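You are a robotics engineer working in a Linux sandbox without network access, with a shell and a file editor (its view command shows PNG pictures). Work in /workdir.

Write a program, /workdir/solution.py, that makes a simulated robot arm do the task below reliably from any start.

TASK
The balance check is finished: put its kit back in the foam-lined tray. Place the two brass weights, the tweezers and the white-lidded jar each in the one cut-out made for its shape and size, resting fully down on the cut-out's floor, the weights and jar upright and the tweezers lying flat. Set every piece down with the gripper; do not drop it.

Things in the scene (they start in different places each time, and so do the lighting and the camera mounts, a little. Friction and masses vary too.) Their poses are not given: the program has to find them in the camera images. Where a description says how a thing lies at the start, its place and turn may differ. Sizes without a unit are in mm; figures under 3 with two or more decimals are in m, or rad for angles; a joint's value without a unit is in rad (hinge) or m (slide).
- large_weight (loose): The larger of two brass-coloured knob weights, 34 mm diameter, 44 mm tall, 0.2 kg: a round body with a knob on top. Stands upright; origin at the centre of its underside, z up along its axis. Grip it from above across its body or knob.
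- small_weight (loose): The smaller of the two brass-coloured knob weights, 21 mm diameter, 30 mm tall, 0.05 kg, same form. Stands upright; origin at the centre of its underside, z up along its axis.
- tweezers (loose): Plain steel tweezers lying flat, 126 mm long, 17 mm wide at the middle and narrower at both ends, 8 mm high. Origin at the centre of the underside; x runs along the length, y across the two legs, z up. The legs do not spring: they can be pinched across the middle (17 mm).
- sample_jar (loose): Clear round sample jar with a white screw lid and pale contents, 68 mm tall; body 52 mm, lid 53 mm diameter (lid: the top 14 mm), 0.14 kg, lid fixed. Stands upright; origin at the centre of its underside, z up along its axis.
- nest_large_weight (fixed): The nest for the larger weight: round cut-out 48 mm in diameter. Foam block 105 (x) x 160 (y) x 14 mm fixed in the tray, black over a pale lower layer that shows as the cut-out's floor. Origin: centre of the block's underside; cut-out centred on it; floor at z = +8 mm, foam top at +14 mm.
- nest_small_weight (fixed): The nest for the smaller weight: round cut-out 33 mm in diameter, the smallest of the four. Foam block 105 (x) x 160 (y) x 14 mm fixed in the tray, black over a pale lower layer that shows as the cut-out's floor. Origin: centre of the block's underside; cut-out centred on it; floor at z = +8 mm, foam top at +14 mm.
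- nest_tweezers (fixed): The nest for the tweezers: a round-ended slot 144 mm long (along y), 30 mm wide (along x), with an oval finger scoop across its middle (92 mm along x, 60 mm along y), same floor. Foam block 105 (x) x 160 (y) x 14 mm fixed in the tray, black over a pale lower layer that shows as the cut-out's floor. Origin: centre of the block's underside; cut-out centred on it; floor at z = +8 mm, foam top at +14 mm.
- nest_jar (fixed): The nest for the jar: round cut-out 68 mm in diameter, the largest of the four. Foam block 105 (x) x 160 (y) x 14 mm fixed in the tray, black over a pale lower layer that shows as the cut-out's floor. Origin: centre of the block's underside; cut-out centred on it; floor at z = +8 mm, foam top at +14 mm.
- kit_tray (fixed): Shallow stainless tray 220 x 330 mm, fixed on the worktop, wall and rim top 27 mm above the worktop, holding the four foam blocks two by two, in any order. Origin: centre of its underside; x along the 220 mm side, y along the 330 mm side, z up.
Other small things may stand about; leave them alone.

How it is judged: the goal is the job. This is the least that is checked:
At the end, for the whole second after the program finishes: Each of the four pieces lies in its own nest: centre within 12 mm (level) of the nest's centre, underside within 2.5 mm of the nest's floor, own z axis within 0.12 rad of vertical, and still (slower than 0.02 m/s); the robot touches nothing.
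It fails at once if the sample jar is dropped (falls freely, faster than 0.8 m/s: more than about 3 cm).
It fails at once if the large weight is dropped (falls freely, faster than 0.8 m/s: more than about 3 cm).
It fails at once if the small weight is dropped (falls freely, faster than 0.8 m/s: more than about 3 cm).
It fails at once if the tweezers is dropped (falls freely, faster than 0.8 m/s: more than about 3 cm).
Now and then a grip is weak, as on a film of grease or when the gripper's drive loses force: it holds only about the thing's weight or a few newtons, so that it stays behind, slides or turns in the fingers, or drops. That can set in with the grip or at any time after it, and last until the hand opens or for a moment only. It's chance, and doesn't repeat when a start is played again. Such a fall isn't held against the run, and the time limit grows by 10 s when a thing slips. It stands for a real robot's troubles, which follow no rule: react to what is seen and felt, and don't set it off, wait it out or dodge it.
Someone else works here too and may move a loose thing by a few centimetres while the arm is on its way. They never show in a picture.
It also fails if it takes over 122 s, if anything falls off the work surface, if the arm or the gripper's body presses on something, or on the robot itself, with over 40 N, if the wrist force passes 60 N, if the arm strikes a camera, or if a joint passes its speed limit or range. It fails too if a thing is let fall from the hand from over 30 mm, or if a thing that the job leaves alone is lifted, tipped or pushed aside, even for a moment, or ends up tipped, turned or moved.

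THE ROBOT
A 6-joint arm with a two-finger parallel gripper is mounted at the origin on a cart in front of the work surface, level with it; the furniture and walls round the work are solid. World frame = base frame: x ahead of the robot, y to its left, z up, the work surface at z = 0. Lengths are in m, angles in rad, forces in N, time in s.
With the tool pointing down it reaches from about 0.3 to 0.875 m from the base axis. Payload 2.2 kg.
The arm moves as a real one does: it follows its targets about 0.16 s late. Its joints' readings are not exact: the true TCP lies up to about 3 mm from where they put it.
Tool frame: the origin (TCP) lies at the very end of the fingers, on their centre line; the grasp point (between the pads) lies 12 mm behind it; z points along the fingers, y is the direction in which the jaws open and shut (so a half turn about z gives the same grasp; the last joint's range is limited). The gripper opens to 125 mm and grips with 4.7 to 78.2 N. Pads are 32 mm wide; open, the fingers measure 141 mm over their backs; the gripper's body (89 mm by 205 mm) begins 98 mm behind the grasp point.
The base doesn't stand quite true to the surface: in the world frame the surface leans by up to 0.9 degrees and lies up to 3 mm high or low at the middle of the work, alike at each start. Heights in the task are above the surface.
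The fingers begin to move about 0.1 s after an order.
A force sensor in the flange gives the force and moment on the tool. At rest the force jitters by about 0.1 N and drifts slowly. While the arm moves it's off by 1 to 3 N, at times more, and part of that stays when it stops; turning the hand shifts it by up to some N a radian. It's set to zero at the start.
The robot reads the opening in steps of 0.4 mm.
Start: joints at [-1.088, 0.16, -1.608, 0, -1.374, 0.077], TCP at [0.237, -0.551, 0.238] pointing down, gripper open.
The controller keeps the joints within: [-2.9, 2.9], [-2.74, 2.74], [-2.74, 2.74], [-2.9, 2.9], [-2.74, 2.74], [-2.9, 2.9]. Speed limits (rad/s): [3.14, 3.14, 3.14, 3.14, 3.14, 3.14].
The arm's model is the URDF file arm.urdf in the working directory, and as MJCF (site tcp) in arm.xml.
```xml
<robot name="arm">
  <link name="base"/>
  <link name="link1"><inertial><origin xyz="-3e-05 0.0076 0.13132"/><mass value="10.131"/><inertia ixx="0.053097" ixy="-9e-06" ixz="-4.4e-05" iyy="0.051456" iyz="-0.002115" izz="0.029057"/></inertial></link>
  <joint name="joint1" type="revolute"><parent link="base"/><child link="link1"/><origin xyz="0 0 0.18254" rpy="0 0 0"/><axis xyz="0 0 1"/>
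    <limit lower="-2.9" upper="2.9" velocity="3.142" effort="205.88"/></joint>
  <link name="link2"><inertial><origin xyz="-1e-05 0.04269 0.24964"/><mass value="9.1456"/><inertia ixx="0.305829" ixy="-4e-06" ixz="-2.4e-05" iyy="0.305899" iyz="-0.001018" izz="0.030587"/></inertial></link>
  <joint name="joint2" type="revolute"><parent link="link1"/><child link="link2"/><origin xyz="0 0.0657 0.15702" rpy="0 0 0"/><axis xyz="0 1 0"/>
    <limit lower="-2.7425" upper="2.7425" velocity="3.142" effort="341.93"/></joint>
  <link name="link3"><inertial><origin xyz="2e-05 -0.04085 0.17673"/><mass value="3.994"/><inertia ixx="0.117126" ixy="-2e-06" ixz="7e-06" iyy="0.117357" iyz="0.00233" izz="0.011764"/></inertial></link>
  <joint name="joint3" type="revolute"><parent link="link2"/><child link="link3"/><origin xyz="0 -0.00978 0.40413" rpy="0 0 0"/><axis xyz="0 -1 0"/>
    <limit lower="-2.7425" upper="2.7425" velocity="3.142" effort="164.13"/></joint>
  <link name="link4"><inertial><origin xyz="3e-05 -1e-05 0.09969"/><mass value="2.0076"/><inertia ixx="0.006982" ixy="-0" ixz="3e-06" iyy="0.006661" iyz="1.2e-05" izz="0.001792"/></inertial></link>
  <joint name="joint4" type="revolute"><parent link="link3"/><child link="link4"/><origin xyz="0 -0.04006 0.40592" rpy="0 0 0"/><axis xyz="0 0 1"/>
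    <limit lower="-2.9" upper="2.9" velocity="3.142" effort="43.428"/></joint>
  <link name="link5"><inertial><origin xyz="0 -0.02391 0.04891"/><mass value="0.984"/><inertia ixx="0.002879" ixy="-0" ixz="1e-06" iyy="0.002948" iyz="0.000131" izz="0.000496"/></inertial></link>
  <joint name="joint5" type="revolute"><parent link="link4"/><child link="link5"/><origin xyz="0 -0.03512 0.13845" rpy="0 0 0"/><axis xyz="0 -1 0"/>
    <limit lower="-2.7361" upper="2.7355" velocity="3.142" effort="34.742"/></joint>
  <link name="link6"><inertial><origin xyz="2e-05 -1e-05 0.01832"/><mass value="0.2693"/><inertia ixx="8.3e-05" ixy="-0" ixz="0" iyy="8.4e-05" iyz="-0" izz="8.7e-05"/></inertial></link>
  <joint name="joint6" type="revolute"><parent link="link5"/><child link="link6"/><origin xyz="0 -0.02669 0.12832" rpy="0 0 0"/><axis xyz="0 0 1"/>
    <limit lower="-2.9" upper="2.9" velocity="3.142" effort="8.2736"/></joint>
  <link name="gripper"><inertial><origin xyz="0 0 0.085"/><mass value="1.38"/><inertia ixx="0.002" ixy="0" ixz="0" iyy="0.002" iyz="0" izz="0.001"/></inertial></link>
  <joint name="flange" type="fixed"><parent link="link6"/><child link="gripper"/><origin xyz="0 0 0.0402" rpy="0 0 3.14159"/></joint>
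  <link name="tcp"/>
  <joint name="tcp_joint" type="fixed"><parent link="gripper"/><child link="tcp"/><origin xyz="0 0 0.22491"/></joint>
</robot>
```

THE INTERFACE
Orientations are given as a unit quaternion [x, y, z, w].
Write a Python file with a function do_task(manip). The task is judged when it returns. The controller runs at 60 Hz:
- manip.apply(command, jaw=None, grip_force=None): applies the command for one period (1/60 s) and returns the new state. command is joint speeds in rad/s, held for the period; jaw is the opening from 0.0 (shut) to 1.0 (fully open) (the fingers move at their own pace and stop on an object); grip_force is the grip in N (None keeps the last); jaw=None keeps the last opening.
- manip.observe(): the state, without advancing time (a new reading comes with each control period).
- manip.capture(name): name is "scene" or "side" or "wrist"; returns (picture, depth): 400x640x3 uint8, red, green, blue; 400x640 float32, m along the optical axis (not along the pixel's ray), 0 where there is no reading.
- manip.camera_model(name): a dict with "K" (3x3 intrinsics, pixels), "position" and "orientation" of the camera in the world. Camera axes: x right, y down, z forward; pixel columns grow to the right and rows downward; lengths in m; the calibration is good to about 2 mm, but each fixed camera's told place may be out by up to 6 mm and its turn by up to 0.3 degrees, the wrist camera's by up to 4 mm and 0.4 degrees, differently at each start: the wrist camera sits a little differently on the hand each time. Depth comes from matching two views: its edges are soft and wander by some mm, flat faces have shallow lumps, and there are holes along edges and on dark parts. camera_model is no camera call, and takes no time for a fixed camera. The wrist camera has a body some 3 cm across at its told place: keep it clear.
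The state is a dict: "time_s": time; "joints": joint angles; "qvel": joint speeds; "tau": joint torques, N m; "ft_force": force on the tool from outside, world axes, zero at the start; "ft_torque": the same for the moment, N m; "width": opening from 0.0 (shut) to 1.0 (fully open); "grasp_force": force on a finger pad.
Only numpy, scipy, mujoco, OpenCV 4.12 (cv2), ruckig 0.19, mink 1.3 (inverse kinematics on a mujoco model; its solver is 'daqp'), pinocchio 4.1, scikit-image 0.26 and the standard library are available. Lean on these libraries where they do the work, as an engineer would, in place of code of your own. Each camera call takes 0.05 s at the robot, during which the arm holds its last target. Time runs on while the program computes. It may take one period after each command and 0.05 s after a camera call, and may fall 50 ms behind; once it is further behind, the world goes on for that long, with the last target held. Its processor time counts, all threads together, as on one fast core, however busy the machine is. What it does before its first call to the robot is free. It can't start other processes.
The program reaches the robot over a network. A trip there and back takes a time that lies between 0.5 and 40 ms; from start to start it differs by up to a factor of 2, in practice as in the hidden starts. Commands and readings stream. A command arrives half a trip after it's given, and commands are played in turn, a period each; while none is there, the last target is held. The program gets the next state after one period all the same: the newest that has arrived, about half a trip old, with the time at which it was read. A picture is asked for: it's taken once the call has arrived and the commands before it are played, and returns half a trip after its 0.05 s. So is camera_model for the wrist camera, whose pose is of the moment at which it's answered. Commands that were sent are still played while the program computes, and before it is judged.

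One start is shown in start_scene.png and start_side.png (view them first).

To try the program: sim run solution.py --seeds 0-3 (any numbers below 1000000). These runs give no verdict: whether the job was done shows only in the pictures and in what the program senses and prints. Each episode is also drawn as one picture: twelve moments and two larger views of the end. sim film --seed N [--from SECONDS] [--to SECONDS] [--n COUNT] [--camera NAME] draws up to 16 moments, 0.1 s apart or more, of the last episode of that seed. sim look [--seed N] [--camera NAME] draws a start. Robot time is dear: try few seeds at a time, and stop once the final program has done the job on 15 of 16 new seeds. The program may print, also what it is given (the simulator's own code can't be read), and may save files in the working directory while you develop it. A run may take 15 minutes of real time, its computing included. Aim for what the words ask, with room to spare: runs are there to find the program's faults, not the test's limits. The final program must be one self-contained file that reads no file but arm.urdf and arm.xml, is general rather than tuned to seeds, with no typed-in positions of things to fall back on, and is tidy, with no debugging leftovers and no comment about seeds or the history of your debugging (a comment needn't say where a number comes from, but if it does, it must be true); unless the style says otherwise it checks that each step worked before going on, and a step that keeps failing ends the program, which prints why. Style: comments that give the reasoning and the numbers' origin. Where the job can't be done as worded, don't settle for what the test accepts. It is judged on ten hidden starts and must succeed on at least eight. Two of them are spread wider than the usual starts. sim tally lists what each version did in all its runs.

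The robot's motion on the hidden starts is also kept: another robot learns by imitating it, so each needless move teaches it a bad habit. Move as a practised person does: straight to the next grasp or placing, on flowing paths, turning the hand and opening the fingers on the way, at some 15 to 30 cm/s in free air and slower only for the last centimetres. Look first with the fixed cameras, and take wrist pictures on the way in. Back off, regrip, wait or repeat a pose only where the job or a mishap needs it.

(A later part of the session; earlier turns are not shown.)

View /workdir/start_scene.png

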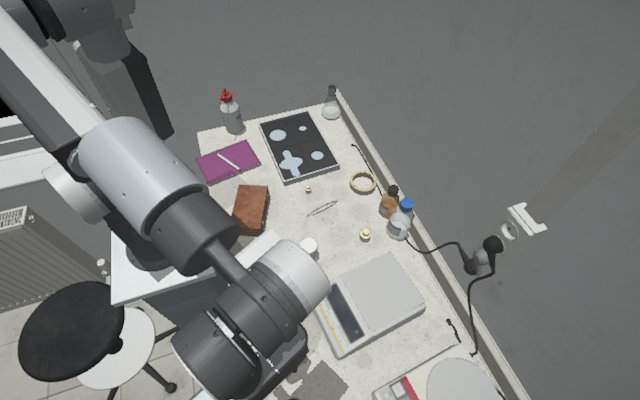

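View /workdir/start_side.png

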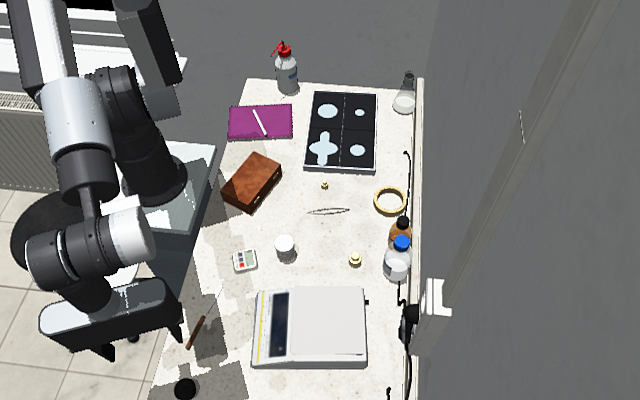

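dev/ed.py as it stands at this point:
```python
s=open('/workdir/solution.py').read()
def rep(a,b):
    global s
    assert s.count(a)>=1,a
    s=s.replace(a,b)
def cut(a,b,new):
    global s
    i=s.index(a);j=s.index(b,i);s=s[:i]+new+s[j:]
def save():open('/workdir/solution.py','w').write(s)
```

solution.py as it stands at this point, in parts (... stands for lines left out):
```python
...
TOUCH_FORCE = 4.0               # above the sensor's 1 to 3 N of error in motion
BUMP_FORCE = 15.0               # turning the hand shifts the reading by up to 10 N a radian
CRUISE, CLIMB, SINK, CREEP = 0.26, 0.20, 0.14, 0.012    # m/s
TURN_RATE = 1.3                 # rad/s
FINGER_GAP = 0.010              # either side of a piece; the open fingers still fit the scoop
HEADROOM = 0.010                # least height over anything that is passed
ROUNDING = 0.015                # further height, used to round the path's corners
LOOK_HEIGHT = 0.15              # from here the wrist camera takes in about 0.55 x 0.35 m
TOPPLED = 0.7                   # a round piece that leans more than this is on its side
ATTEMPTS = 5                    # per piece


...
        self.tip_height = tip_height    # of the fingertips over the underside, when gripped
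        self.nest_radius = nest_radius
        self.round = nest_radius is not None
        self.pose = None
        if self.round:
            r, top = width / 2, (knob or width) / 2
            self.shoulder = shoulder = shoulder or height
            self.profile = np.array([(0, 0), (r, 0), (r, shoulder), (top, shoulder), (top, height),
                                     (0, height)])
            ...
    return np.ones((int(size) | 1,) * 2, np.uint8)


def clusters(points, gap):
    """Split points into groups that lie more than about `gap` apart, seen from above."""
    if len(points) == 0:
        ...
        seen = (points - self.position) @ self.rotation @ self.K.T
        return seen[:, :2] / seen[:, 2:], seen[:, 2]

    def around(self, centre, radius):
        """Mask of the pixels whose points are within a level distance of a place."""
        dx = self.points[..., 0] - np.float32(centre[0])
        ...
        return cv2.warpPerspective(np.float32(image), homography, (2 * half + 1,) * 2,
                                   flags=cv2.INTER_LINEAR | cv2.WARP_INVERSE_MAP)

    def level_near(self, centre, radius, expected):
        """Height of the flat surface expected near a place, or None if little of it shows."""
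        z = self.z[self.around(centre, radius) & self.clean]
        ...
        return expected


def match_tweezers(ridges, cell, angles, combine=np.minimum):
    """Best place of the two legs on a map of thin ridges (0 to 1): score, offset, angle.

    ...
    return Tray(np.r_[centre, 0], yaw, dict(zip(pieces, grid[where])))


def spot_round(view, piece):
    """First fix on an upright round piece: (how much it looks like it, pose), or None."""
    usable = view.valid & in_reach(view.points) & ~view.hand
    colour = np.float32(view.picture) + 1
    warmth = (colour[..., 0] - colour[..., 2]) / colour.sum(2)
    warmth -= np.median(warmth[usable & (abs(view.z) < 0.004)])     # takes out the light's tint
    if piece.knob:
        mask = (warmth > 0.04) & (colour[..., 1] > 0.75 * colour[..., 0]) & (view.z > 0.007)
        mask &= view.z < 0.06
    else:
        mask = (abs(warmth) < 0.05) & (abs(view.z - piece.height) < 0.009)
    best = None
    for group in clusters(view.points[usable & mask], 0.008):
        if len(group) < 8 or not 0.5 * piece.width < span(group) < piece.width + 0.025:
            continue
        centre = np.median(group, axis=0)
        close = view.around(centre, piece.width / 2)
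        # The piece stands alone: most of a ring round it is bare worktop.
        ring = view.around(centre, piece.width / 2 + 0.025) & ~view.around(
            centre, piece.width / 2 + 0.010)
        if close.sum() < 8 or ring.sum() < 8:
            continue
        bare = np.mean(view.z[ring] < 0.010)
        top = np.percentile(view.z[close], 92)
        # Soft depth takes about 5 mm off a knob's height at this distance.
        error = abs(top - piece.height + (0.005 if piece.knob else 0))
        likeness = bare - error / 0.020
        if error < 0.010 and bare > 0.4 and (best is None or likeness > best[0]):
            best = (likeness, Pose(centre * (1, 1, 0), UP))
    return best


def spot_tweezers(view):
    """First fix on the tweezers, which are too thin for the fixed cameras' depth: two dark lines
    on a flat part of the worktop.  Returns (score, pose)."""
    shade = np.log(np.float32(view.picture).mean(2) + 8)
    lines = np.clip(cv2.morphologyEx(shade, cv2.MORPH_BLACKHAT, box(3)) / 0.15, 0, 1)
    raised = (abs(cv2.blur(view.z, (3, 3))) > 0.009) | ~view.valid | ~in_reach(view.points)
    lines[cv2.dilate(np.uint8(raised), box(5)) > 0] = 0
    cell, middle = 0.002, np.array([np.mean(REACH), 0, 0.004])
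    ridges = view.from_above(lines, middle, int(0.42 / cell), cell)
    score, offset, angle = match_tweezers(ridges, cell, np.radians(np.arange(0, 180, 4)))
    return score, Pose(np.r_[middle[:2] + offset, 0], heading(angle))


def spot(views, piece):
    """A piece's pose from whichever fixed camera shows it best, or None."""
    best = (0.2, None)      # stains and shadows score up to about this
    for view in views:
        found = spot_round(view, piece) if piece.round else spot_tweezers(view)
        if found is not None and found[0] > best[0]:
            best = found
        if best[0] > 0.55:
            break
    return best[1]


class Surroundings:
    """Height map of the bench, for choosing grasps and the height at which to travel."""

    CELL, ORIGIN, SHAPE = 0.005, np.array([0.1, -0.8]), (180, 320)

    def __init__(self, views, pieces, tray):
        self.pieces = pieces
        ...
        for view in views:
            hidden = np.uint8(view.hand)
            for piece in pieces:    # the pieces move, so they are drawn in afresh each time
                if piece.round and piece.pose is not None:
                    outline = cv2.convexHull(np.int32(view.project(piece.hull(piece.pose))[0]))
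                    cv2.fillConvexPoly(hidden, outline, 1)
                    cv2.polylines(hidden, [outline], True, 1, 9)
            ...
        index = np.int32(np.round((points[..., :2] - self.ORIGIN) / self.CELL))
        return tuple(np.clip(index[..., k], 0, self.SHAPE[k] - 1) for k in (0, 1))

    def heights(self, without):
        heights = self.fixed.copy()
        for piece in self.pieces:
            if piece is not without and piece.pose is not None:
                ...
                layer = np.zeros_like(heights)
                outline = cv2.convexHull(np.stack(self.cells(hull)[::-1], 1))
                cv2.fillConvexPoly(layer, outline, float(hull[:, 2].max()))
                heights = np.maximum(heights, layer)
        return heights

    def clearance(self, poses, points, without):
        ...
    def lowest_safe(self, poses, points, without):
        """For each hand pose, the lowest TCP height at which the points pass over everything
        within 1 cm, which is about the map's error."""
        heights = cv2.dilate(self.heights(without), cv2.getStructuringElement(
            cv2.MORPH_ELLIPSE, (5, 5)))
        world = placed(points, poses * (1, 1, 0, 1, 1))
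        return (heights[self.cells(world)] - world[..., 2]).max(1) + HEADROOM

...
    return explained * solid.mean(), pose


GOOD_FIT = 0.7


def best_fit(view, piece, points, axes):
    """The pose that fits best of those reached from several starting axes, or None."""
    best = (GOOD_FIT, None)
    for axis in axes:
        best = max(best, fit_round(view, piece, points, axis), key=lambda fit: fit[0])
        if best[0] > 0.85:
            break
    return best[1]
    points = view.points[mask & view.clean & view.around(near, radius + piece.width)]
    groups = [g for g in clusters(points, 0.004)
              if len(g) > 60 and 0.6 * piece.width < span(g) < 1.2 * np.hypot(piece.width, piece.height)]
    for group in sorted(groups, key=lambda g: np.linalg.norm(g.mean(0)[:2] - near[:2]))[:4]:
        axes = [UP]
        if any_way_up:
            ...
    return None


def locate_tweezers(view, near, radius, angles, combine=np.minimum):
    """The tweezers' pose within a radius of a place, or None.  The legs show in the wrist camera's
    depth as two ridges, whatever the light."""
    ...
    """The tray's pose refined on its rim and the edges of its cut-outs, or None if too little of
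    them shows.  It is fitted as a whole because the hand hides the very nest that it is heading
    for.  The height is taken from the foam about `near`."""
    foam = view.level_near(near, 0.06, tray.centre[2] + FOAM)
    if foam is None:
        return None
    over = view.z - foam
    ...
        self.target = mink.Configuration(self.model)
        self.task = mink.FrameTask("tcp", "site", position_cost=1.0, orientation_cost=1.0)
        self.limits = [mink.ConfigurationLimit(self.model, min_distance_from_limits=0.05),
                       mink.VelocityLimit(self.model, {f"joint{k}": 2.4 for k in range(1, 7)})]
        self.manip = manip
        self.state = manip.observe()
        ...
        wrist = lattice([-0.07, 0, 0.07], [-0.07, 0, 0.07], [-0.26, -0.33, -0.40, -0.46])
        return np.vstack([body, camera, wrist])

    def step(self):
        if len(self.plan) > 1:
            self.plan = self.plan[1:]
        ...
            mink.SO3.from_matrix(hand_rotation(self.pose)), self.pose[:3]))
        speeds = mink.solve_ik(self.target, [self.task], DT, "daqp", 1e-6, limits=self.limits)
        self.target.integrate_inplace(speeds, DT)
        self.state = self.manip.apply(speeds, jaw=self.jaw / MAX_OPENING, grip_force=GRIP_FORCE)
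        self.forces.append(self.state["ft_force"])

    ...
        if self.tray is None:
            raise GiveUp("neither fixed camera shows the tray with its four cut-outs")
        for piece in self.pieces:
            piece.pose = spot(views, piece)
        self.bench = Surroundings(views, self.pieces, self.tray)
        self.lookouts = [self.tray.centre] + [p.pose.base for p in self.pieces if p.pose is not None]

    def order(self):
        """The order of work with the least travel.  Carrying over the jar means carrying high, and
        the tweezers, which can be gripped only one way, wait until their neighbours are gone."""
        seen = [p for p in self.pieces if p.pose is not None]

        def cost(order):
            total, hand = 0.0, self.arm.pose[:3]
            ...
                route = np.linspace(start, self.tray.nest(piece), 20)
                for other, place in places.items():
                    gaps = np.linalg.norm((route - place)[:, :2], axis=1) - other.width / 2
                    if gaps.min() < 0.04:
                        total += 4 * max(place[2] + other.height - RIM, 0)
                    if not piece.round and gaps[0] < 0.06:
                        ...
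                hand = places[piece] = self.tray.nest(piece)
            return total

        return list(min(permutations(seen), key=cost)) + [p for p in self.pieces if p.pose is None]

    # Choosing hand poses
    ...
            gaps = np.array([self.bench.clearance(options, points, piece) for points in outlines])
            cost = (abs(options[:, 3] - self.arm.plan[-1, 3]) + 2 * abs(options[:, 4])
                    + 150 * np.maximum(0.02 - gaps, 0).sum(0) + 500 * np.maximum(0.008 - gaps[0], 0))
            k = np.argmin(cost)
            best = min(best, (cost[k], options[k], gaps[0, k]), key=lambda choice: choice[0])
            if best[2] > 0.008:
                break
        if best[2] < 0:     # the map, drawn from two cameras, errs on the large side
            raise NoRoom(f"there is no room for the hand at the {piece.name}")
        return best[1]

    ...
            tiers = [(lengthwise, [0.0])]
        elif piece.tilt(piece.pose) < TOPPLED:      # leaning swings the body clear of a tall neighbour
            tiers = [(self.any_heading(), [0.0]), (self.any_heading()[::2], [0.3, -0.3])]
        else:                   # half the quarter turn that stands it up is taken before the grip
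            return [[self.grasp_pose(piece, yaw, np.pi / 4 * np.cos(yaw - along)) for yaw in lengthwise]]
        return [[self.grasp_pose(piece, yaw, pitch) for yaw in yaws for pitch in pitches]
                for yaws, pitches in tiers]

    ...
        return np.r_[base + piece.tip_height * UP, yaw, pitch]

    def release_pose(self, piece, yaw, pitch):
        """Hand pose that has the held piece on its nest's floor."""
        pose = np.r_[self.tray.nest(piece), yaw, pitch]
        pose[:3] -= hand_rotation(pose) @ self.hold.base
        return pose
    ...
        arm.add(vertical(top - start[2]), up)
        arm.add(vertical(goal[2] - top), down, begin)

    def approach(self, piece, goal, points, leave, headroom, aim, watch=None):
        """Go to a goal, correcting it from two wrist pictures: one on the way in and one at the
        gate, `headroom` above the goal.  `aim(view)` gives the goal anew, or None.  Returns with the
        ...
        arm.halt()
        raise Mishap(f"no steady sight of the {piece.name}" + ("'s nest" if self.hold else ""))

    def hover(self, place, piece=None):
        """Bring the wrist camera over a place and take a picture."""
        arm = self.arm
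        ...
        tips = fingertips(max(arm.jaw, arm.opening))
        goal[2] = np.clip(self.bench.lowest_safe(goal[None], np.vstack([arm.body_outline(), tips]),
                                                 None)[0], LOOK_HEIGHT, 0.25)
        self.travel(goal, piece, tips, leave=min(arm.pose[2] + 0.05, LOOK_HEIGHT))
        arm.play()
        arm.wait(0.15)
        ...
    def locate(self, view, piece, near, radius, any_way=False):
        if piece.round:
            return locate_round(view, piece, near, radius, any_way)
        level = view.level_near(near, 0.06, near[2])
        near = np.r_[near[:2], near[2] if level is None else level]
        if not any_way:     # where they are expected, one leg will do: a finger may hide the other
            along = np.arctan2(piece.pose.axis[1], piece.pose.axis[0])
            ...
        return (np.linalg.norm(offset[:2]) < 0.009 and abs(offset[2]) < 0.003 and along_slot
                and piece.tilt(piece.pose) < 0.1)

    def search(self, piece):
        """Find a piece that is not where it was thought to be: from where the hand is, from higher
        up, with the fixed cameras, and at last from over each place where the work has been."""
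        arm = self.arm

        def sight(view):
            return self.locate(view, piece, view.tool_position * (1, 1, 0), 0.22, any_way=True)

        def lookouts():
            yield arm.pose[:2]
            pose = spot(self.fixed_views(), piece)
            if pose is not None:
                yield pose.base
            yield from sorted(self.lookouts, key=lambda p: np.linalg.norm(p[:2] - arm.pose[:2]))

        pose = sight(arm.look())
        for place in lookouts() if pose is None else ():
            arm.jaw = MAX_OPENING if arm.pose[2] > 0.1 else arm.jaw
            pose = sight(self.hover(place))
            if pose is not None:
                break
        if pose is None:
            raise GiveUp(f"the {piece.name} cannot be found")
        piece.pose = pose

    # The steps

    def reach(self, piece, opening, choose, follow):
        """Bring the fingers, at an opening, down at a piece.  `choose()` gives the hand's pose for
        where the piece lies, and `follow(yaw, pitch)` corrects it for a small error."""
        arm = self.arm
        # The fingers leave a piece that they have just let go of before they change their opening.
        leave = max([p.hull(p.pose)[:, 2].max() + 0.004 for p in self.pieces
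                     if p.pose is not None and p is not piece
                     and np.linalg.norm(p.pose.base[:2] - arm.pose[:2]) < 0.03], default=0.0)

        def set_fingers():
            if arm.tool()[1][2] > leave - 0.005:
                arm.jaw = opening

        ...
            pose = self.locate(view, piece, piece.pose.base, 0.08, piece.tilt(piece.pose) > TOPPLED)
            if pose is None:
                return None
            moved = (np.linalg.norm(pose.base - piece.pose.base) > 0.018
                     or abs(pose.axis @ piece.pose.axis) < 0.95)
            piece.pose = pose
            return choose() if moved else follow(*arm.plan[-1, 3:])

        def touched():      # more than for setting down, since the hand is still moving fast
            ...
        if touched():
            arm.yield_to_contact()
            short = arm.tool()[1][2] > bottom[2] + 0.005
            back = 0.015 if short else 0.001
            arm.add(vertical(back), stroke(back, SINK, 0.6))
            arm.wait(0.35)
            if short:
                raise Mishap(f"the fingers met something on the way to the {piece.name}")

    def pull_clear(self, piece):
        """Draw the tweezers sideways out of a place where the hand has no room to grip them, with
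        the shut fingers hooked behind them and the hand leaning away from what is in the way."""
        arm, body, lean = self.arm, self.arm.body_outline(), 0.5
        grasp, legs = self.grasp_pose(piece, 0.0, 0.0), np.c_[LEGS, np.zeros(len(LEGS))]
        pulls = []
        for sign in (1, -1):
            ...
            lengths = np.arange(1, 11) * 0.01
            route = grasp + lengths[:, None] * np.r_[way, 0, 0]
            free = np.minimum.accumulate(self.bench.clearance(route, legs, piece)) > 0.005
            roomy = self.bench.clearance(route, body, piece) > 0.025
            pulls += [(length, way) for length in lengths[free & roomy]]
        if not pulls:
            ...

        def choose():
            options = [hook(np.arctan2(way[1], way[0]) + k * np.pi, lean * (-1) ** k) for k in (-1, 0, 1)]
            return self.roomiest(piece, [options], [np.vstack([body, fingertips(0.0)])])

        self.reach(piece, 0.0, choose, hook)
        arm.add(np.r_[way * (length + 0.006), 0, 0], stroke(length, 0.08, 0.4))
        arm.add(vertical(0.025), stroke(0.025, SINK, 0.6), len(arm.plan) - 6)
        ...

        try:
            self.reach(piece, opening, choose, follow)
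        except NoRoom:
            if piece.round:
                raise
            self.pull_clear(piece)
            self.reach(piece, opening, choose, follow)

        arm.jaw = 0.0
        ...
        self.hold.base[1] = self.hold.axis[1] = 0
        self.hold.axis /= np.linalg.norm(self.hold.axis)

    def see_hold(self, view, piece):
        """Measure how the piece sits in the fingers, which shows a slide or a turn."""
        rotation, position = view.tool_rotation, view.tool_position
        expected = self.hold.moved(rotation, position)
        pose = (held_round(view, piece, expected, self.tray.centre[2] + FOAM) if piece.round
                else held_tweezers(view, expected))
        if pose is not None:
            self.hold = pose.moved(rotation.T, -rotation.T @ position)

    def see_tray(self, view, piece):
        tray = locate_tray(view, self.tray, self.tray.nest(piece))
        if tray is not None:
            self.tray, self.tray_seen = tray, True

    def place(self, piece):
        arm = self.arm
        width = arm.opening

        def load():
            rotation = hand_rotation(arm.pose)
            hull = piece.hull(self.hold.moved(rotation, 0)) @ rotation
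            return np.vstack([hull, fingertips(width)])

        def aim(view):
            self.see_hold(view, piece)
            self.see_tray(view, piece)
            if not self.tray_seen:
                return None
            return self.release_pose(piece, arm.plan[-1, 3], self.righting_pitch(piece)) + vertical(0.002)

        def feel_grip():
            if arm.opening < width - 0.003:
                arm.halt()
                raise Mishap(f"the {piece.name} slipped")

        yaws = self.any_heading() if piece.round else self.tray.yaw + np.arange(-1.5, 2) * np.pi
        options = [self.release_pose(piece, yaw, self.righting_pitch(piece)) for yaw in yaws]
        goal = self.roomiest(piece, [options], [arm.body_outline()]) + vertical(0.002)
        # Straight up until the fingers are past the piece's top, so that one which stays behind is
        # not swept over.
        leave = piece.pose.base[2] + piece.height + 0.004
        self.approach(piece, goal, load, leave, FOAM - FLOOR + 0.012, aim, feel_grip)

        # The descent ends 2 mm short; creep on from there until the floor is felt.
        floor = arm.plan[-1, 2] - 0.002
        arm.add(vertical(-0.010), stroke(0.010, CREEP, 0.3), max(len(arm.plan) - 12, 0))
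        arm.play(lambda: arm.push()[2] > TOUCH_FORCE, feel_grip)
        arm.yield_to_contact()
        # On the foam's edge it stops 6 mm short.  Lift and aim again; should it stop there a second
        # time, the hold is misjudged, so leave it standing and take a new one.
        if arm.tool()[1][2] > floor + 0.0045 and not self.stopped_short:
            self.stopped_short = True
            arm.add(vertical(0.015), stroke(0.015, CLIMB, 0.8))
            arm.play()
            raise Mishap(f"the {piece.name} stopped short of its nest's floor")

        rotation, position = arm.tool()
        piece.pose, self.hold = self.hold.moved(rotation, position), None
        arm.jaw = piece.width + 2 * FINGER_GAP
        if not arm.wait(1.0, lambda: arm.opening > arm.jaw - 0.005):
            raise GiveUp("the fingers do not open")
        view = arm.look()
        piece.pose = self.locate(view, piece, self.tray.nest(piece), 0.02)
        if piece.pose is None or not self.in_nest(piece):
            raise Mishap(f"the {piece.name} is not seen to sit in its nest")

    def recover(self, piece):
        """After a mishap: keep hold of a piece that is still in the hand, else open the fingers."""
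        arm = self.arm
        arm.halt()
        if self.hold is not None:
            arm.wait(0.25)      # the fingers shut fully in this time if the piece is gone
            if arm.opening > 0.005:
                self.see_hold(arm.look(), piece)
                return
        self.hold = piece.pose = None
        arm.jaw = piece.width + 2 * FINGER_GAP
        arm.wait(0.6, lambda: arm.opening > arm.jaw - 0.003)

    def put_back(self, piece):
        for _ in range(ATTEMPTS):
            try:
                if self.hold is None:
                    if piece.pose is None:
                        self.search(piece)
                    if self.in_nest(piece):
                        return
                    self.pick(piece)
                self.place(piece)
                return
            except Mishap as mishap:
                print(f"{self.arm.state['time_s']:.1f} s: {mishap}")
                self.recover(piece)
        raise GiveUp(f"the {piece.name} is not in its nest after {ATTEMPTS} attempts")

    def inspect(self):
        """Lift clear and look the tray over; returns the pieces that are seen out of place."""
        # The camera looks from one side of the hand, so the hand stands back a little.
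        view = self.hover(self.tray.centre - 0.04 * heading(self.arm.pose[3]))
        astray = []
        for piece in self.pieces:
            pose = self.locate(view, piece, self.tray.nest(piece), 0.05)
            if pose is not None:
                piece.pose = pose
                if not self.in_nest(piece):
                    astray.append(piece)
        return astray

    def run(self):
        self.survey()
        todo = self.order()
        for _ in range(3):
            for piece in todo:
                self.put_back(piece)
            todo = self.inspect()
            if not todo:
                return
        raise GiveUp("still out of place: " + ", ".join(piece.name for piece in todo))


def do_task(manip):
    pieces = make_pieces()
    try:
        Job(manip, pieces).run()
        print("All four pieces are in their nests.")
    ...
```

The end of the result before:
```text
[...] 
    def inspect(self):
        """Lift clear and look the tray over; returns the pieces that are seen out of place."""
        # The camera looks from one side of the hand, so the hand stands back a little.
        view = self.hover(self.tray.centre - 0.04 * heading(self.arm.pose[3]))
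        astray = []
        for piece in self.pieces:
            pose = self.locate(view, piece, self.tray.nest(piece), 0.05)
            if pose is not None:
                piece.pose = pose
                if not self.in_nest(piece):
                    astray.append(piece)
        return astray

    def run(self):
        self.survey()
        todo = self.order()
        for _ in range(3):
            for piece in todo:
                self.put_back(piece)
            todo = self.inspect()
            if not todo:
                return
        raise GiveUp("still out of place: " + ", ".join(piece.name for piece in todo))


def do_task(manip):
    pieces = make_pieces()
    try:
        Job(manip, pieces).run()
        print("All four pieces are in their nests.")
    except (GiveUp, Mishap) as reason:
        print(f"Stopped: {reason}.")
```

```bash
cd /workdir; cat > dev/e1.py <<'E'
from ed import *
# ---- fixed cameras
rep('''def spot_round(view, piece):''','''def is_brass(colour):
    """Yellow: blue is well down on green, and red less far up on it (wood and amber are redder)."""
    red, green, blue = np.moveaxis(colour, -1, 0)
    return (green - blue > 0.1 * green) & (red - green < 0.8 * (green - blue))


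def untinted(view):
    """A fixed camera's picture relative to the worktop's colour, which takes out the light's."""
    worktop = view.picture[view.valid & in_reach(view.points) & (abs(view.z) < 0.004)]
    return (np.float32(view.picture) + 1) / np.float32(np.median(worktop[::7], axis=0))


def spot_round(view, piece):''')
cut("    colour = np.float32(view.picture) + 1\n    warmth","    best = None\n    for group in clusters(view.points[usable",'''    colour = untinted(view)
    if piece.knob:
        mask = is_brass(colour) & (view.z > 0.005) & (view.z < 0.06)
    else:
        mask = (abs(colour[..., 0] - colour[..., 2]) < 0.2) & (abs(view.z - piece.height) < 0.009)
''')
rep('''    raised = (abs(cv2.blur(view.z, (3, 3))) > 0.009) | ~view.valid | ~in_reach(view.points)
    lines[cv2.dilate(np.uint8(raised), box(5)) > 0] = 0
''','''    colour = cv2.blur(untinted(view), (3, 3))
    elsewhere = ((abs(cv2.blur(view.z, (3, 3))) > 0.009) | ~view.valid | ~in_reach(view.points)
                 | (np.ptp(colour, axis=2) > 0.3 * colour.max(2)))     # raised, or coloured
    lines[cv2.dilate(np.uint8(elsewhere), box(5)) > 0] = 0
''')
cut("def spot(views","class Surroundings",'''def spot(views, piece):
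    """A piece's pose from the fixed camera that shows it best, or None, and whether it is sure."""
    found = []
    for view in views:
        sighting = spot_round(view, piece) if piece.round else spot_tweezers(view)
        if sighting is not None and sighting[0] > 0.17:     # stains and shadows score up to this
            found.append(sighting)
            if sighting[0] > (0.8 if piece.round else 0.4):
                return sighting[1], True
    if not found:
        return None, False
    agree = len(found) == 2 and np.linalg.norm(found[0][1].base - found[1][1].base) < 0.03
    score, pose = max(found, key=lambda sighting: sighting[0])
    return pose, agree or score > (0.55 if piece.round else 0.3)


''')
rep("        self.pose = None\n","        self.pose = None\n        self.sure = False               # that the pose is more than a guess\n        self.done = False\n")
rep("            piece.pose = spot(views, piece)\n","            piece.pose, piece.sure = spot(views, piece)\n")
rep("if piece.round and piece.pose is not None:\n                    outline","if piece.round and piece.sure:\n                    outline")
rep('''    def heights(self, without):
        heights''','''    def heights(self, without, wander=0.0):
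        """The map with the pieces drawn in; those still loose may have been moved by `wander`."""
        heights''')
rep('''                heights = np.maximum(heights, layer)
''','''                if not piece.done:
                    layer = cv2.dilate(layer, disc(2 * wander / self.CELL))
                heights = np.maximum(heights, layer)
''')
rep('''        heights = cv2.dilate(self.heights(without), cv2.getStructuringElement(
            cv2.MORPH_ELLIPSE, (5, 5)))
''','''        heights = cv2.dilate(self.heights(without, wander=0.03), disc(0.02 / self.CELL))
''')
rep('''def clusters(''','''def disc(size):
    return cv2.getStructuringElement(cv2.MORPH_ELLIPSE, (round(size) | 1,) * 2)


def clusters(''')
# ---- wrist camera
rep("GOOD_FIT = 0.7\n\n\n","")
rep("best = (GOOD_FIT, None)","best = (0.75, None)     # a true fit explains nearly all of its points")
rep("if best[0] > 0.85:","if best[0] > 0.9:")
cut("    for group in sorted(groups, key=lambda g: np.linalg.norm(g.mean(0)[:2] - near[:2]))[:4]:","def locate_tweezers",'''    if piece.knob:
        groups = [g for g in groups if is_brass(view.colour_at(g)).mean() > 0.5]
    for group in sorted(groups, key=lambda g: np.linalg.norm(g.mean(0)[:2] - near[:2]))[:4]:
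        axes = [UP]
        if any_way_up:
            axes += [heading(angle) for angle in np.arange(8) * np.pi / 4]
        pose = best_fit(view, piece, group, axes)
        if pose is not None and stands_alone(view, piece, pose, hand):
            return lid_up(view, piece, pose, group)
    return None


def stands_alone(view, piece, pose, hand):
    """Whether a fit rests on the bench with air round its upper half, as the corner of a larger
    thing does not."""
    hull = piece.hull(pose)
    middle = hull.mean(0)
    points = view.points[view.around(middle, piece.height + 0.01) & view.clean & ~hand
                         & (view.z > middle[2])][::3]
    distance = piece.distance(points, pose)
    crowded = np.sum((distance > 0.003) & (distance < 0.009)) > 0.25 * np.sum(abs(distance) < 0.002)
    return -0.008 < hull[:, 2].min() < RIM + 0.005 and not crowded


def lid_up(view, piece, pose, points):
    """A jar on its side has the same shape either way round; its lid is the brighter end."""
    if piece.knob or piece.tilt(pose) < TOPPLED:
        return pose
    along = (points - pose.base) @ pose.axis / piece.height
    bright = view.colour_at(points).mean(1)
    ends = [bright[abs(along - end) < 0.07] for end in (0.1, 0.9)]
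    if min(map(len, ends)) > 0 and np.percentile(ends[0], 75) > np.percentile(ends[1], 75):
        return Pose(pose.base + pose.axis * piece.height, -pose.axis)
    return pose


''')
rep('''    def around(self''','''    def colour_at(self, points):
        """Colours of points that this view has seen."""
        cols, rows = np.int32(np.round(self.project(points)[0])).T
        return np.float32(self.picture[rows, cols])

    def around(self''')
cut("    def level_near","def match_tweezers",'''
def level_of(heights, expected):
    """Height of a flat surface near the expected one, or None if little of it shows."""
    for window in (0.006, 0.002):
        near = heights[abs(heights - expected) < window]
        if len(near) < 200:
            return None
        expected = float(np.median(near))
    return expected


''')
rep('''    foam = view.level_near(near, 0.06, tray.centre[2] + FOAM)
''','''    close = view.points[view.around(near, 0.08) & view.clean][::3]
    on_foam = tray.beyond_rim(close) < -0.005
    for piece, block in tray.blocks.items():
        on_foam &= piece.cut_out_distance(*(tray.local(close) - block).T) > 0.005
    foam = level_of(close[on_foam, 2], tray.centre[2] + FOAM)
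''')
rep("        level = view.level_near(near, 0.06, near[2])\n","        level = level_of(view.z[view.around(near, 0.03) & view.clean], near[2])\n")
# ---- arm
rep("TURN_RATE = 1.3 ","TURN_RATE = 1.1 ")
rep('{f"joint{k}": 2.4 for','{f"joint{k}": 2.2 for')
cut("    def step(self):","        self.state = self.manip.apply",'''    def track(self, configuration, pose, period):
        """Move a joint configuration towards a hand pose for one period; returns the speeds."""
        self.task.set_target(mink.SE3.from_rotation_and_translation(
            mink.SO3.from_matrix(hand_rotation(pose)), pose[:3]))
        speeds = mink.solve_ik(configuration, [self.task], period, "daqp", 1e-6, limits=self.limits)
        configuration.integrate_inplace(speeds, period)
        return speeds

    def can_lean_to(self, pose):
        """Whether the joints get to a pose with the wrist well bent all the way.  Leaning towards
        the base straightens it, and near straight its other two joints would have to race."""
        trial = mink.Configuration(self.model, self.target.q)
        for share in np.minimum(np.arange(1, 11) / 8, 1):
            self.track(trial, self.pose + share * (pose - self.pose), 1.0)
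            if abs(trial.q[4]) < 0.4:
                return False
        return np.linalg.norm(self.task.compute_error(trial)) < 0.002

    def step(self):
        if len(self.plan) > 1:
            self.plan = self.plan[1:]
        speeds = self.track(self.target, self.pose, DT)
''')
# ---- job
rep('''        self.lookouts = [self.tray.centre] + [p.pose.base for p in self.pieces if p.pose is not None]
''','''        self.starts = [piece.pose.base for piece in self.pieces if piece.sure]
''')
rep('''until their neighbours are gone."""
        seen = [p for p in self.pieces if p.pose is not None]''','''until their neighbours are gone.
        A piece that was not seen for sure comes last, when nothing can hide it any more."""
        seen = [p for p in self.pieces if p.sure]''')
rep("[p for p in self.pieces if p.pose is None]","[p for p in self.pieces if not p.sure]")
rep("if gaps.min() < 0.04:","if gaps.min() < 0.06:")
rep('''            k = np.argmin(cost)
            best = min(best, (cost[k], options[k], gaps[0, k]), key=lambda choice: choice[0])
''','''            k = next((k for k in np.argsort(cost) if gaps[0, k] >= 0
                      and (options[k, 4] == 0 or self.arm.can_lean_to(options[k]))), None)
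            if k is not None and cost[k] < best[0]:
                best = (cost[k], options[k], gaps[0, k])
''')
rep('''        if best[2] < 0:     # the map, drawn from two cameras, errs on the large side
''','''        if best[1] is None:
''')
rep('''        else:                   # half the quarter turn that stands it up is taken before the grip
            return [[self.grasp_pose(piece, yaw, np.pi / 4 * np.cos(yaw - along)) for yaw in lengthwise]]
''','''        else:
            # Half the quarter turn that stands it up is taken before the grip.  Where the hand cannot
            # lean that way, it grips from above and lays the piece down somewhere better.
            return [[self.grasp_pose(piece, yaw, lean * np.cos(yaw - along)) for yaw in lengthwise]
                    for lean in (np.pi / 4, 0.0)]
''')
cut("    def approach(","    def hover(",'''    def approach(self, piece, goal, points, leave, headroom, aim, watch):
        """Go to a goal, correcting it from two wrist pictures: one on the way in and one at the
        gate, `headroom` above the goal.  `aim(view)` gives the goal anew, or None.  `watch()` is
        called every period and may ask for a further picture.  Returns with the last descent still
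        to be played."""
        arm = self.arm

        def left():
            return np.linalg.norm(arm.plan[-1, :2] - arm.pose[:2])

        def steer():
            """Blend a small correction in, and plan afresh for a large one.  Says whether it was
            small; None if the picture did not show the goal."""
            goal = aim(arm.look())
            if goal is None:
                return None
            change = goal - arm.plan[-1]
            size = np.linalg.norm(change * (1, 1, 1, 0.05, 0.05))
            if size < 0.008 or (size < 0.02 and left() > 0.04):
                arm.add(change, stroke(size, SINK, 0.6))
                return True
            self.travel(goal, piece, points(), gate=goal[2] + headroom)
            return False

        def advance(until):
            while arm.play(lambda: until() or watch()) and not until():
                steer()

        def at_gate():
            return (left() < 0.004 and abs(arm.plan[-1, 3:] - arm.pose[3:]).max() < 0.04
                    and arm.plan[:, 2].max() < arm.plan[-1, 2] + headroom + 0.002)

        self.travel(goal, piece, points(), leave, goal[2] + headroom)
        if left() > 0.10:
            advance(lambda: left() < 0.055)
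            steer()
        for _ in range(4):
            advance(at_gate)
            small = steer()
            if small:
                return
            if small is None:
                break
        arm.halt()
        raise Mishap(f"no steady sight of the {piece.name}")

    def back_off(self, height):
        self.arm.add(vertical(height), stroke(height, SINK, 0.6))
        self.arm.wait(len(self.arm.plan) * DT + 0.1)

''')
rep("    def hover(self, place, piece=None):","    def hover(self, place):")
rep("self.travel(goal, piece, tips, leave=min","self.travel(goal, None, tips, leave=min")
cut("    def search(","    # The steps",'''    def search(self, piece):
        """Find a piece that is not where it was thought to be: from where the hand is, from higher
        up, with the fixed cameras, and at last from over each place where the work has been."""
        arm = self.arm

        def sight(view):
            return self.locate(view, piece, view.tool_position * (1, 1, 0), 0.22, any_way=True)

        def lookouts():
            yield arm.pose[:2]
            pose, _ = spot(self.fixed_views(), piece)
            if pose is not None:
                yield pose.base
            yield from sorted(self.starts + [self.tray.centre],
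                              key=lambda place: np.linalg.norm(place[:2] - arm.pose[:2]))

        pose = sight(arm.look())
        for place in lookouts() if pose is None else ():
            pose = sight(self.hover(place))
            if pose is not None:
                break
        if pose is None:
            raise GiveUp(f"the {piece.name} cannot be found")
        piece.pose = pose

    def neighbours_moved(self, view, piece):
        """Bring the loose pieces that the fingers come near up to date; says whether any moved."""
        moved = False
        for other in self.pieces:
            if (other is not piece and other.round and other.pose is not None and not other.done
                    and np.linalg.norm(other.pose.base - piece.pose.base) < 0.08 + other.width / 2):
                pose = self.locate(view, other, other.pose.base, 0.05)
                if pose is not None:
                    moved |= np.linalg.norm(pose.base - other.pose.base) > SHIFTED
                    other.pose = pose
        return moved

''')
rep("TOPPLED = 0.7 ","SHIFTED = 0.015                 # further off than the fixed cameras err, so it has been moved\nTOPPLED = 0.7 ")
rep('''            moved = (np.linalg.norm(pose.base - piece.pose.base) > 0.018
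                     or abs(pose.axis @ piece.pose.axis) < 0.95)
            piece.pose = pose
            return choose() if moved else''','''            moved = (np.linalg.norm(pose.base - piece.pose.base) > SHIFTED
                     or abs(pose.axis @ piece.pose.axis) < 0.95)
            piece.pose = pose
            moved |= self.neighbours_moved(view, piece)
            return choose() if moved else''')
rep('''            back = 0.015 if short else 0.001
            arm.add(vertical(back), stroke(back, SINK, 0.6))
            arm.wait(0.35)
''','''            self.back_off(0.015 if short else 0.001)
''')
rep('''        the shut fingers hooked behind them and the hand leaning away from what is in the way."""
        arm, body, lean = self.arm, self.arm.body_outline(), 0.5
''','''        the hand leaning away from what is in the way.  The fingers hook behind them a little apart,
        since on a single finger they would spin."""
        arm, body, lean, opening = self.arm, self.arm.body_outline(), 0.35, 0.03
''')
rep("[np.vstack([body, fingertips(0.0)])])","[body, fingertips(opening)])")
rep("self.reach(piece, 0.0, choose, hook)","self.reach(piece, opening, choose, hook)")
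rep("self.bench.clearance(route, body, piece) > 0.025","self.bench.clearance(route, body, piece) > 0.015")
rep('''        except NoRoom:
            if piece.round:
                raise
''','''        except NoRoom:
            if piece.round:
                raise
            arm.plan[:, 2] = arm.pose[2]    # if this came to light on the way, go no lower
''')
cut("    def see_hold(","    def recover(",'''    def see_hold(self, view, piece):
        """Measure how the piece sits in the fingers, which shows a slide or a turn."""
        rotation, position = view.tool_rotation, view.tool_position
        expected = self.hold.moved(rotation, position)
        beneath = self.tray.centre[2] + FOAM if self.tray.beyond_rim(position) < 0.02 else 0.003
        pose = held_round(view, piece, expected, beneath) if piece.round else held_tweezers(view, expected)
        if pose is None:
            return
        self.hold = pose.moved(rotation.T, -rotation.T @ position)
        if (np.linalg.norm(pose.base - piece.pose.base) < 0.004
                and np.linalg.norm(expected.base - piece.pose.base) > 0.007):
            self.hold = None
            raise Mishap(f"the {piece.name} stayed behind")

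    def load(self, piece):
        """Tool-frame points on the held piece and the fingertips."""
        rotation = hand_rotation(self.arm.pose)
        hull = piece.hull(self.hold.moved(rotation, 0)) @ rotation
        return np.vstack([hull, fingertips(self.arm.opening)])

    def grip_watch(self, piece):
        """A check for every period of a carry.  Fingers that close further have lost the piece.  A
        pad force off its steady value (noise is under 1 N) means that the piece may be sliding, and
        the check then asks for a picture, at most four times a second."""
        arm, width, next_look = self.arm, self.arm.opening, self.arm.state["time_s"] + 0.3
        weak = False

        def watch():
            nonlocal next_look, weak
            if arm.opening < width - 0.003:
                raise Mishap(f"the {piece.name} slipped")
            weak |= arm.state["grasp_force"] < GRIP_FORCE - 2 and arm.state["time_s"] > next_look - 0.2
            if not weak or arm.state["time_s"] < next_look:
                return False
            next_look, weak = arm.state["time_s"] + 0.25, False
            return True

        return watch

    def touch_down(self, watch):
        """Finish a descent that ends 2 mm short by creeping on until the support is felt.  Returns
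        how far above the expected height that was."""
        arm = self.arm
        expected = arm.plan[-1, 2] - SHORT
        arm.add(vertical(-0.010), stroke(0.010, CREEP, 0.3), max(len(arm.plan) - 12, 0))
        arm.play(lambda: watch() is None or arm.push()[2] > TOUCH_FORCE)
        arm.yield_to_contact()
        arm.wait(0.08)      # the pressure is off by the time that the fingers move
        return arm.tool()[1][2] - expected

    def release(self, piece):
        arm = self.arm
        piece.pose, self.hold = self.hold.moved(*arm.tool()), None
        arm.jaw = piece.width + 2 * FINGER_GAP
        if not arm.wait(1.0, lambda: arm.opening > arm.jaw - 0.005):
            raise GiveUp("the fingers do not open")

    def place(self, piece):
        arm = self.arm
        watch = self.grip_watch(piece)

        def choose():
            pitch = self.righting_pitch(piece)
            yaws = self.any_heading() if piece.round else self.tray.yaw + np.arange(-1.5, 2) * np.pi
            options = [self.release_pose(piece, yaw, pitch) for yaw in yaws]
            return self.roomiest(piece, [options], [arm.body_outline()])

        def aim(view):
            self.see_hold(view, piece)
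            tray = locate_tray(view, self.tray, self.tray.nest(piece))
            if tray is not None:
                self.tray, self.tray_seen = tray, True
            yaw, pitch = arm.plan[-1, 3], self.righting_pitch(piece)
            if abs(pitch - arm.plan[-1, 4]) > 0.3:
                raise Mishap(f"the {piece.name} turned in the fingers")
            return self.release_pose(piece, yaw, pitch)

        # Straight up until the fingers are past the piece's top, so that one which stays behind is
        # not swept over.
        leave = piece.hull(piece.pose)[:, 2].max() + 0.004
        headroom = FOAM - FLOOR + 0.012
        self.approach(piece, choose(), lambda: self.load(piece), leave, headroom, aim, watch)
        if not self.tray_seen:
            arm.halt()
            self.back_off(0.04)
            raise Mishap("the wrist camera does not show the tray")
        # On the foam's edge it stops 6 mm short.  Lift and aim again; should it stop there a second
        # time, the hold is misjudged, so leave it standing and take a new one.
        if self.touch_down(watch) > 0.0045 and not self.stopped_short:
            self.stopped_short = True
            self.back_off(0.015)
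            raise Mishap(f"the {piece.name} stopped short of its nest's floor")
        self.release(piece)
        piece.pose = self.locate(arm.look(), piece, self.tray.nest(piece), 0.02)
        if piece.pose is None or not self.in_nest(piece):
            raise Mishap(f"the {piece.name} is not seen to sit in its nest")

    def lay_aside(self, piece):
        """Put down a piece that the hand cannot right, lying flat where a piece stood at the start,
        and crosswise to the arm, which is the way that the hand can lean."""
        arm, body = self.arm, self.arm.body_outline()
        x, _, z = self.hold.axis
        pitch = float(np.clip(np.arctan(-z / x), -MAX_LEAN, MAX_LEAN))
        load, options = self.load(piece), []
        for place in self.starts:
            for yaw in np.arctan2(place[1], place[0]) + np.array([-0.5, 0.5]) * np.pi:
                pose = np.r_[place[:2], 0, yaw, pitch]
                pose[2] = SHORT - placed(load, pose[None])[0, :, 2].min()
                regrasp = np.r_[place[:2], piece.width / 2, yaw, np.pi / 4 * np.sign(x)]
                if not piece.round or self.bench.clearance(regrasp[None], body, piece)[0] > 0.02:
                    options.append(pose)
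        if not options:
            raise NoRoom(f"there is no room to lay the {piece.name} down")
        goal = self.roomiest(piece, [options], [np.vstack([body, load])])
        watch = self.grip_watch(piece)
        self.travel(goal, piece, load, piece.hull(piece.pose)[:, 2].max() + 0.004, goal[2] + 0.015)
        arm.play(lambda: watch() is None or len(arm.plan) < 24)
        self.touch_down(watch)
        self.release(piece)
        self.back_off(0.03)
        piece.pose = None

''')
rep("arm.play(lambda: watch() is None or arm.push()[2] > TOUCH_FORCE)","arm.play(lambda: arm.push()[2] > TOUCH_FORCE, watch)")
rep("arm.play(lambda: watch() is None or len(arm.plan) < 24)","arm.play(lambda: len(arm.plan) < 24, watch)")
rep("Finish a descent that ends 2 mm short by","Finish a descent, which ends a little short, by")
rep('''        """Hand pose that has the held piece on its nest's floor."""
        pose = np.r_[self.tray.nest(piece), yaw, pitch]''','''        """Hand pose that has the held piece just above its nest's floor."""
        pose = np.r_[self.tray.nest(piece) + SHORT * UP, yaw, pitch]''')
rep("SHIFTED = 0.015 ","SHORT = 0.002                   # a set-down aims this high, and feels its way from there\nMAX_LEAN = 1.0                  # of the hand; its body then clears the bench by 2 cm\nSHIFTED = 0.015 ")
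cut("    def recover(","    def inspect(",'''    def recover(self, piece):
        """After a mishap: keep hold of a piece that is still in the hand, else open the fingers."""
        arm = self.arm
        arm.halt()
        if self.hold is not None:
            arm.wait(0.3, lambda: arm.opening < 0.005)      # the fingers shut if the piece is gone
            if arm.opening >= 0.005:
                try:
                    self.see_hold(arm.look(), piece)
                    return
                except Mishap:
                    pass
        self.hold = piece.pose = None
        arm.jaw = piece.width + 2 * FINGER_GAP
        arm.wait(0.6, lambda: arm.opening > arm.jaw - 0.003)

    def put_back(self, piece):
        piece.done = False
        if not piece.sure:      # the others are out of the way by now
            piece.pose, piece.sure = spot(self.fixed_views(), piece)[0] or piece.pose, True
        for _ in range(ATTEMPTS):
            try:
                if self.hold is None:
                    if piece.pose is None:
                        self.search(piece)
                    if self.in_nest(piece):
                        break
                    self.pick(piece)
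                if abs(self.righting_pitch(piece)) > MAX_LEAN:
                    self.lay_aside(piece)
                    continue
                self.place(piece)
                break
            except Mishap as mishap:
                print(f"{self.arm.state['time_s']:.1f} s: {mishap}")
                self.recover(piece)
        else:
            raise GiveUp(f"the {piece.name} is not in its nest after {ATTEMPTS} attempts")
        piece.done = True

''')
rep("ATTEMPTS = 5 ","ATTEMPTS = 7 ")
save()
E
(cd dev; python e1.py)
cat > dev/t7.py <<'E'
from t6 import *
import glob,re
# fixed-camera detection on every saved start
ref={}
srcs=[(k,M(k)) for k in range(36)]+[(int(re.findall(r'\d+',f)[0]),MR(int(re.findall(r'\d+',f)[0]))) for f in sorted(glob.glob('data/r[0-9]*.pkl'))]
for k,m in srcs:
    J=S.Job(m,S.make_pieces());t=time.process_time();J.survey();t=time.process_time()-t;V=J.fixed_views();o=f'{k} {t:.2f}'
    for p in J.pieces:
        f=[S.spot_round(v,p) if p.round else S.spot_tweezers(v) for v in V]
        o+=' | '+' '.join('  --' if a is None else '%.2f'%a[0] for a in f)+(' d%3.0f'%(1000*np.linalg.norm(f[0][1].base-f[1][1].base)) if all(f) else '     ')+(' ' if p.sure else '?')
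        if p.pose is not None and np.linalg.norm(ref.setdefault((k,p.name),p.pose.base)-p.pose.base)>.025:o+=' DIFF'
    print(o)
E
python dev/t7.py
cat > dev/t5.py <<'E'
from t6 import *
J=S.Job(MR(20),S.make_pieces());J.survey();L,V=views(20);Lg,Sm,Jar,Tw=J.pieces
f=lambda r:r and ((r.base*1000).round(1),r.axis.round(2))
for i in range(18,29):print(i,f(J.locate(V(i),Sm,np.array([.314,.08,0]),.1,True)))
ib=S.is_brass;S.is_brass=lambda c:np.ones(len(c),bool)
for i in range(18,29):print(i,'no colour',f(J.locate(V(i),Sm,np.array([.314,.08,0]),.1,True)))
S.is_brass=ib
J=S.Job(MR(35),S.make_pieces());J.survey();L,V=views(35)
for i in (20,21,23,30):r=S.locate_tray(V(i),J.tray,J.tray.nest(J.pieces[3]));print(r and r.centre)
# all pictures, all round pieces, wide search: list what is found
for sd in (1,2,20,35):
  J=S.Job(MR(sd),S.make_pieces());J.survey();L,V=views(sd)
  for P in J.pieces:
    o=[]
    for i in range(1,len(L['pics'])):
        v=V(i);r=J.locate(v,P,v.tool_position*(1,1,0),.22,True)
        if r:o.append(f'{i}:'+','.join('%d'%x for x in r.base*1000)+('T' if P.tilt(r)>.15 else ''))
    print(sd,P.name,' '.join(o))
E
python dev/t5.py
```

```text
0 0.96 | 0.91 0.54 d  7  | 0.68 0.89 d  7  | 0.91 0.79 d  9  | 0.65 0.38 d  6 
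1 0.99 | 0.88 0.79 d  5  | 0.70 0.83 d  5  | 0.63 0.93 d  6  | 0.66 0.46 d  6 
2 1.14 | 0.94 0.85 d 15  | 0.90 0.76 d  8  | 0.86 0.84 d 10  | 0.27 0.21 d  7 
3 0.81 | 0.91 0.82 d 11  | 0.72   --       | 0.76 0.86 d 11  | 0.48 0.68 d  3 
4 0.76 | 0.82 0.68 d  9  | 0.63 0.87 d  4  | 0.80 0.81 d  8  | 0.71 0.58 d  3 
5 0.70 | 0.72 0.92 d  0  | 0.92 0.90 d  4  | 0.82 0.91 d  1  | 0.70 0.58 d  2 
6 0.71 | 0.81 0.90 d 12  | 0.70 0.91 d 10  | 0.87 0.88 d  8  | 0.75 0.67 d  4 
7 0.67 | 0.83 0.62 d  5  | 0.84 0.79 d  3  | 0.87 0.37 d453  | 0.76 0.10 d532 
8 0.97 | 0.85 0.86 d  3  | 0.70   --       | 0.88 0.93 d 13  | 0.36 0.62 d  9 
9 0.76 | 0.85 0.52 d  3  | 0.86 0.93 d  1  | 0.82 0.91 d  5  | 0.71 0.37 d  2 
10 0.90 | 0.85 0.74 d  6  | 0.72 0.80 d  5  | 0.79 0.87 d  4  | 0.49 0.15 d518 
11 0.82 | 0.74 0.73 d 13  | 0.89   --       | 0.88 0.90 d 11  | 0.62 0.38 d 18 
12 0.81 | 0.67 0.91 d  4  | 0.86   --       | 0.80 0.80 d 10  | 0.71 0.61 d  8 
13 0.72 | 0.85   --       | 0.96 0.95 d  2  | 0.85 0.68 d  7  | 0.65 0.63 d  8 
14 0.73 | 0.96 0.88 d 11  | 0.69   --       | 0.91 0.90 d  8  | 0.69 0.57 d 10 
15 0.84 | 0.94 0.74 d  8  | 0.99 0.81 d  3  | 0.88 0.87 d  4  | 0.44 0.14 d398 
16 0.95 | 0.90 0.76 d 12  | 0.87   --       | 0.79 0.85 d  9  | 0.54 0.53 d 14 
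17 0.80 | 0.87 0.96 d  8  | 0.68 0.87 d  9  | 0.91 0.84 d  7  | 0.47 0.13 d636 
18 0.80 | 0.87 0.83 d 10  | 0.86 0.88 d  8  | 0.78   --       | 0.72 0.57 d  7 
19 0.79 | 0.68 0.65 d 14  | 0.70 0.85 d 11  | 0.90 0.85 d 11  | 0.64 0.69 d 11 
20 1.23 | 0.90 0.85 d  7  | 0.73   --       | 0.72 0.54 d  8  | 0.31 0.14 d550 
21 0.95 | 0.87 0.52 d 15  | 0.82 0.84 d  8  | 0.95 0.91 d  6  | 0.28 0.34 d 11 
22 0.68 | 0.86 0.91 d  5  | 0.81   --       | 0.92 0.68 d  9  | 0.72 0.62 d  3 
23 1.02 | 0.92 0.96 d  2  | 0.58 0.84 d  4  | 0.77 0.75 d  6  | 0.35 0.11 d381 
24 0.77 | 0.76 0.82 d 16  | 0.78 0.81 d 13  | 0.82 0.80 d 16  | 0.79 0.14 d535 
25 0.95 | 0.91 0.70 d 11  | 0.62 0.73 d 10  | 0.75   --       | 0.40 0.23 d  4 
26 0.89 | 0.77 0.91 d  6  | 0.58 0.81 d  5  | 0.77 0.68 d 11  | 0.70 0.13 d450 
27 0.68 | 0.96 0.89 d  2  | 0.68 0.86 d  3  | 0.84 0.92 d  5  | 0.72 0.25 d 12 
28 0.68 | 0.96 0.93 d  6  | 0.89   --       | 0.94 0.93 d  4  | 0.61 0.40 d  6 
29 0.78 | 0.77 0.74 d  7  | 0.79 0.91 d 10  | 0.77 0.92 d  6  | 0.48 0.34 d 11 
30 0.68 | 0.84 0.89 d  1  | 0.82 0.80 d  1  | 0.83 0.88 d  3  | 0.62 0.15 d487 
31 0.69 | 0.80 0.91 d  8  | 0.92 0.79 d  6  | 0.88   --       | 0.71 0.54 d  7 
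32 0.64 | 0.93 0.93 d 13  | 0.85   --       | 0.91 0.89 d  8  | 0.74 0.48 d  4 
33 0.68 | 0.86 0.76 d 10  | 0.69 0.95 d 11  | 0.80 0.82 d 10  | 0.69 0.49 d  6 
34 0.78 | 0.78   --       | 0.96 0.99 d  7  | 0.91 0.79 d  7  | 0.57 0.60 d  4 
35 0.94 | 0.87   --       | 0.76 0.94 d 13  | 0.90 0.88 d 18  | 0.44 0.68 d 12 
1 0.75 | 0.95 0.75 d  5  | 0.66 0.91 d  5  | 0.75 0.93 d  6  | 0.67 0.46 d  8 
2 0.90 | 0.77 0.84 d 14  | 0.91 0.84 d 11  | 0.81 0.83 d 10  | 0.26 0.20 d 10 
20 1.10 | 0.92 0.81 d  7  | 0.56   --       | 0.83 0.57 d  8  | 0.32 0.11 d542 
35 0.81 | 0.80   --       | 0.82 0.85 d 11  | 0.76 0.88 d 14  | 0.44 0.69 d 12 
18 None
19 None
20 None
21 None
22 None
23 None
24 None
25 None
26 None
27 None
28 None
18 no colour None
19 no colour None
20 no colour None
21 no colour None
22 no colour None
23 no colour None
24 no colour None
25 no colour None
26 no colour None
27 no colour None
28 no colour None
[ 0.58440895  0.22450093 -0.00208253]
[ 0.5842886   0.22298053 -0.00121065]
[ 0.58434153  0.2247663  -0.00225629]
[ 0.58449588  0.22487005 -0.00226221]
1 large weight 1:527,-247,0 2:527,-246,0 5:651,161,10 6:652,161,10 8:652,161,10 12:652,164,10 14:653,162,10 15:652,162,10 16:651,161,10 21:651,162,9
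1 small weight 3:619,9,0 4:618,7,0 6:653,163,51T 7:619,8,0 10:517,302,9 11:517,302,9 12:653,156,19 22:517,303,8 23:517,303,8 24:517,303,8
1 jar 3:530,-43,-1 6:530,-43,-1 7:530,-42,-1 12:530,-39,0 13:529,-42,0 16:547,142,9 21:546,141,9 22:746,414,92T 23:741,406,66T
1 tweezers 13:475,-140,0 17:475,-140,0 19:474,-140,0 20:474,-140,0 23:622,323,9 24:622,324,9
2 large weight 1:509,-142,0 2:509,-143,0 10:509,-144,0 11:508,-142,0 15:510,-143,0 16:510,-143,0 17:557,54,37T 19:580,148,9 22:580,148,9 23:581,148,10 25:580,149,10
2 small weight 1:670,-95,0 2:669,-95,0 10:668,-96,0 11:668,-97,0 15:670,-97,0 16:670,-96,0 20:669,-96,0 21:671,-96,0 24:606,308,9 25:581,157,19
2 jar 1:550,-80,0 2:548,-79,0 5:499,324,9 6:501,323,9 21:743,-133,8 23:499,325,8 24:500,323,8 25:501,325,8
2 tweezers 1:556,-4,0 2:557,-3,0 5:585,396,16 10:557,-4,0 11:556,-3,0 14:473,164,10 17:473,161,10 18:474,165,10 19:474,166,10 22:474,166,10 23:474,169,10 25:473,164,10
20 large weight 8:593,-160,0 9:594,-161,0 12:612,364,8
20 small weight 8:467,-119,0 9:469,-120,-1 13:469,-119,0 28:469,-117,-3
20 jar 1:462,-239,0 2:461,-242,0 3:461,-241,0 4:460,-242,0 9:460,-241,0 11:748,413,88T 12:746,408,76T 13:461,-243,0 14:460,-241,0 17:614,202,9
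20 tweezers 2:363,-234,0 3:362,-232,0 4:362,-232,0 7:506,202,9 10:507,204,9 11:506,204,8 16:507,202,8 17:507,200,9 25:504,202,11 28:504,199,9
35 large weight 1:429,-240,0 2:429,-242,1 5:625,314,9 20:624,313,8 21:626,311,9 22:625,313,8 23:625,313,8 24:625,313,8 25:625,313,8 26:625,313,8 27:625,313,8 28:625,313,8 29:625,313,8 30:625,313,8 31:626,313,8 32:625,313,8 33:625,313,8
35 small weight 1:429,-238,15T 2:521,-202,1 7:524,-201,0 11:523,-200,0 12:522,-200,0 15:550,134,9
35 jar 6:521,-79,0 7:518,-83,0 10:654,154,9 13:655,153,10 14:655,153,10 15:655,154,10 20:654,153,9
35 tweezers 7:664,-162,1 11:664,-164,1 12:664,-164,1 16:664,-163,0 17:664,-163,2 18:611,-187,0 19:611,-187,0 22:518,288,10 23:518,288,10 24:518,291,9 25:518,291,9 26:518,291,9 27:517,292,9 28:517,291,9 29:517,291,9 30:518,291,9 31:519,292,9 32:519,293,9 33:518,291,9
```

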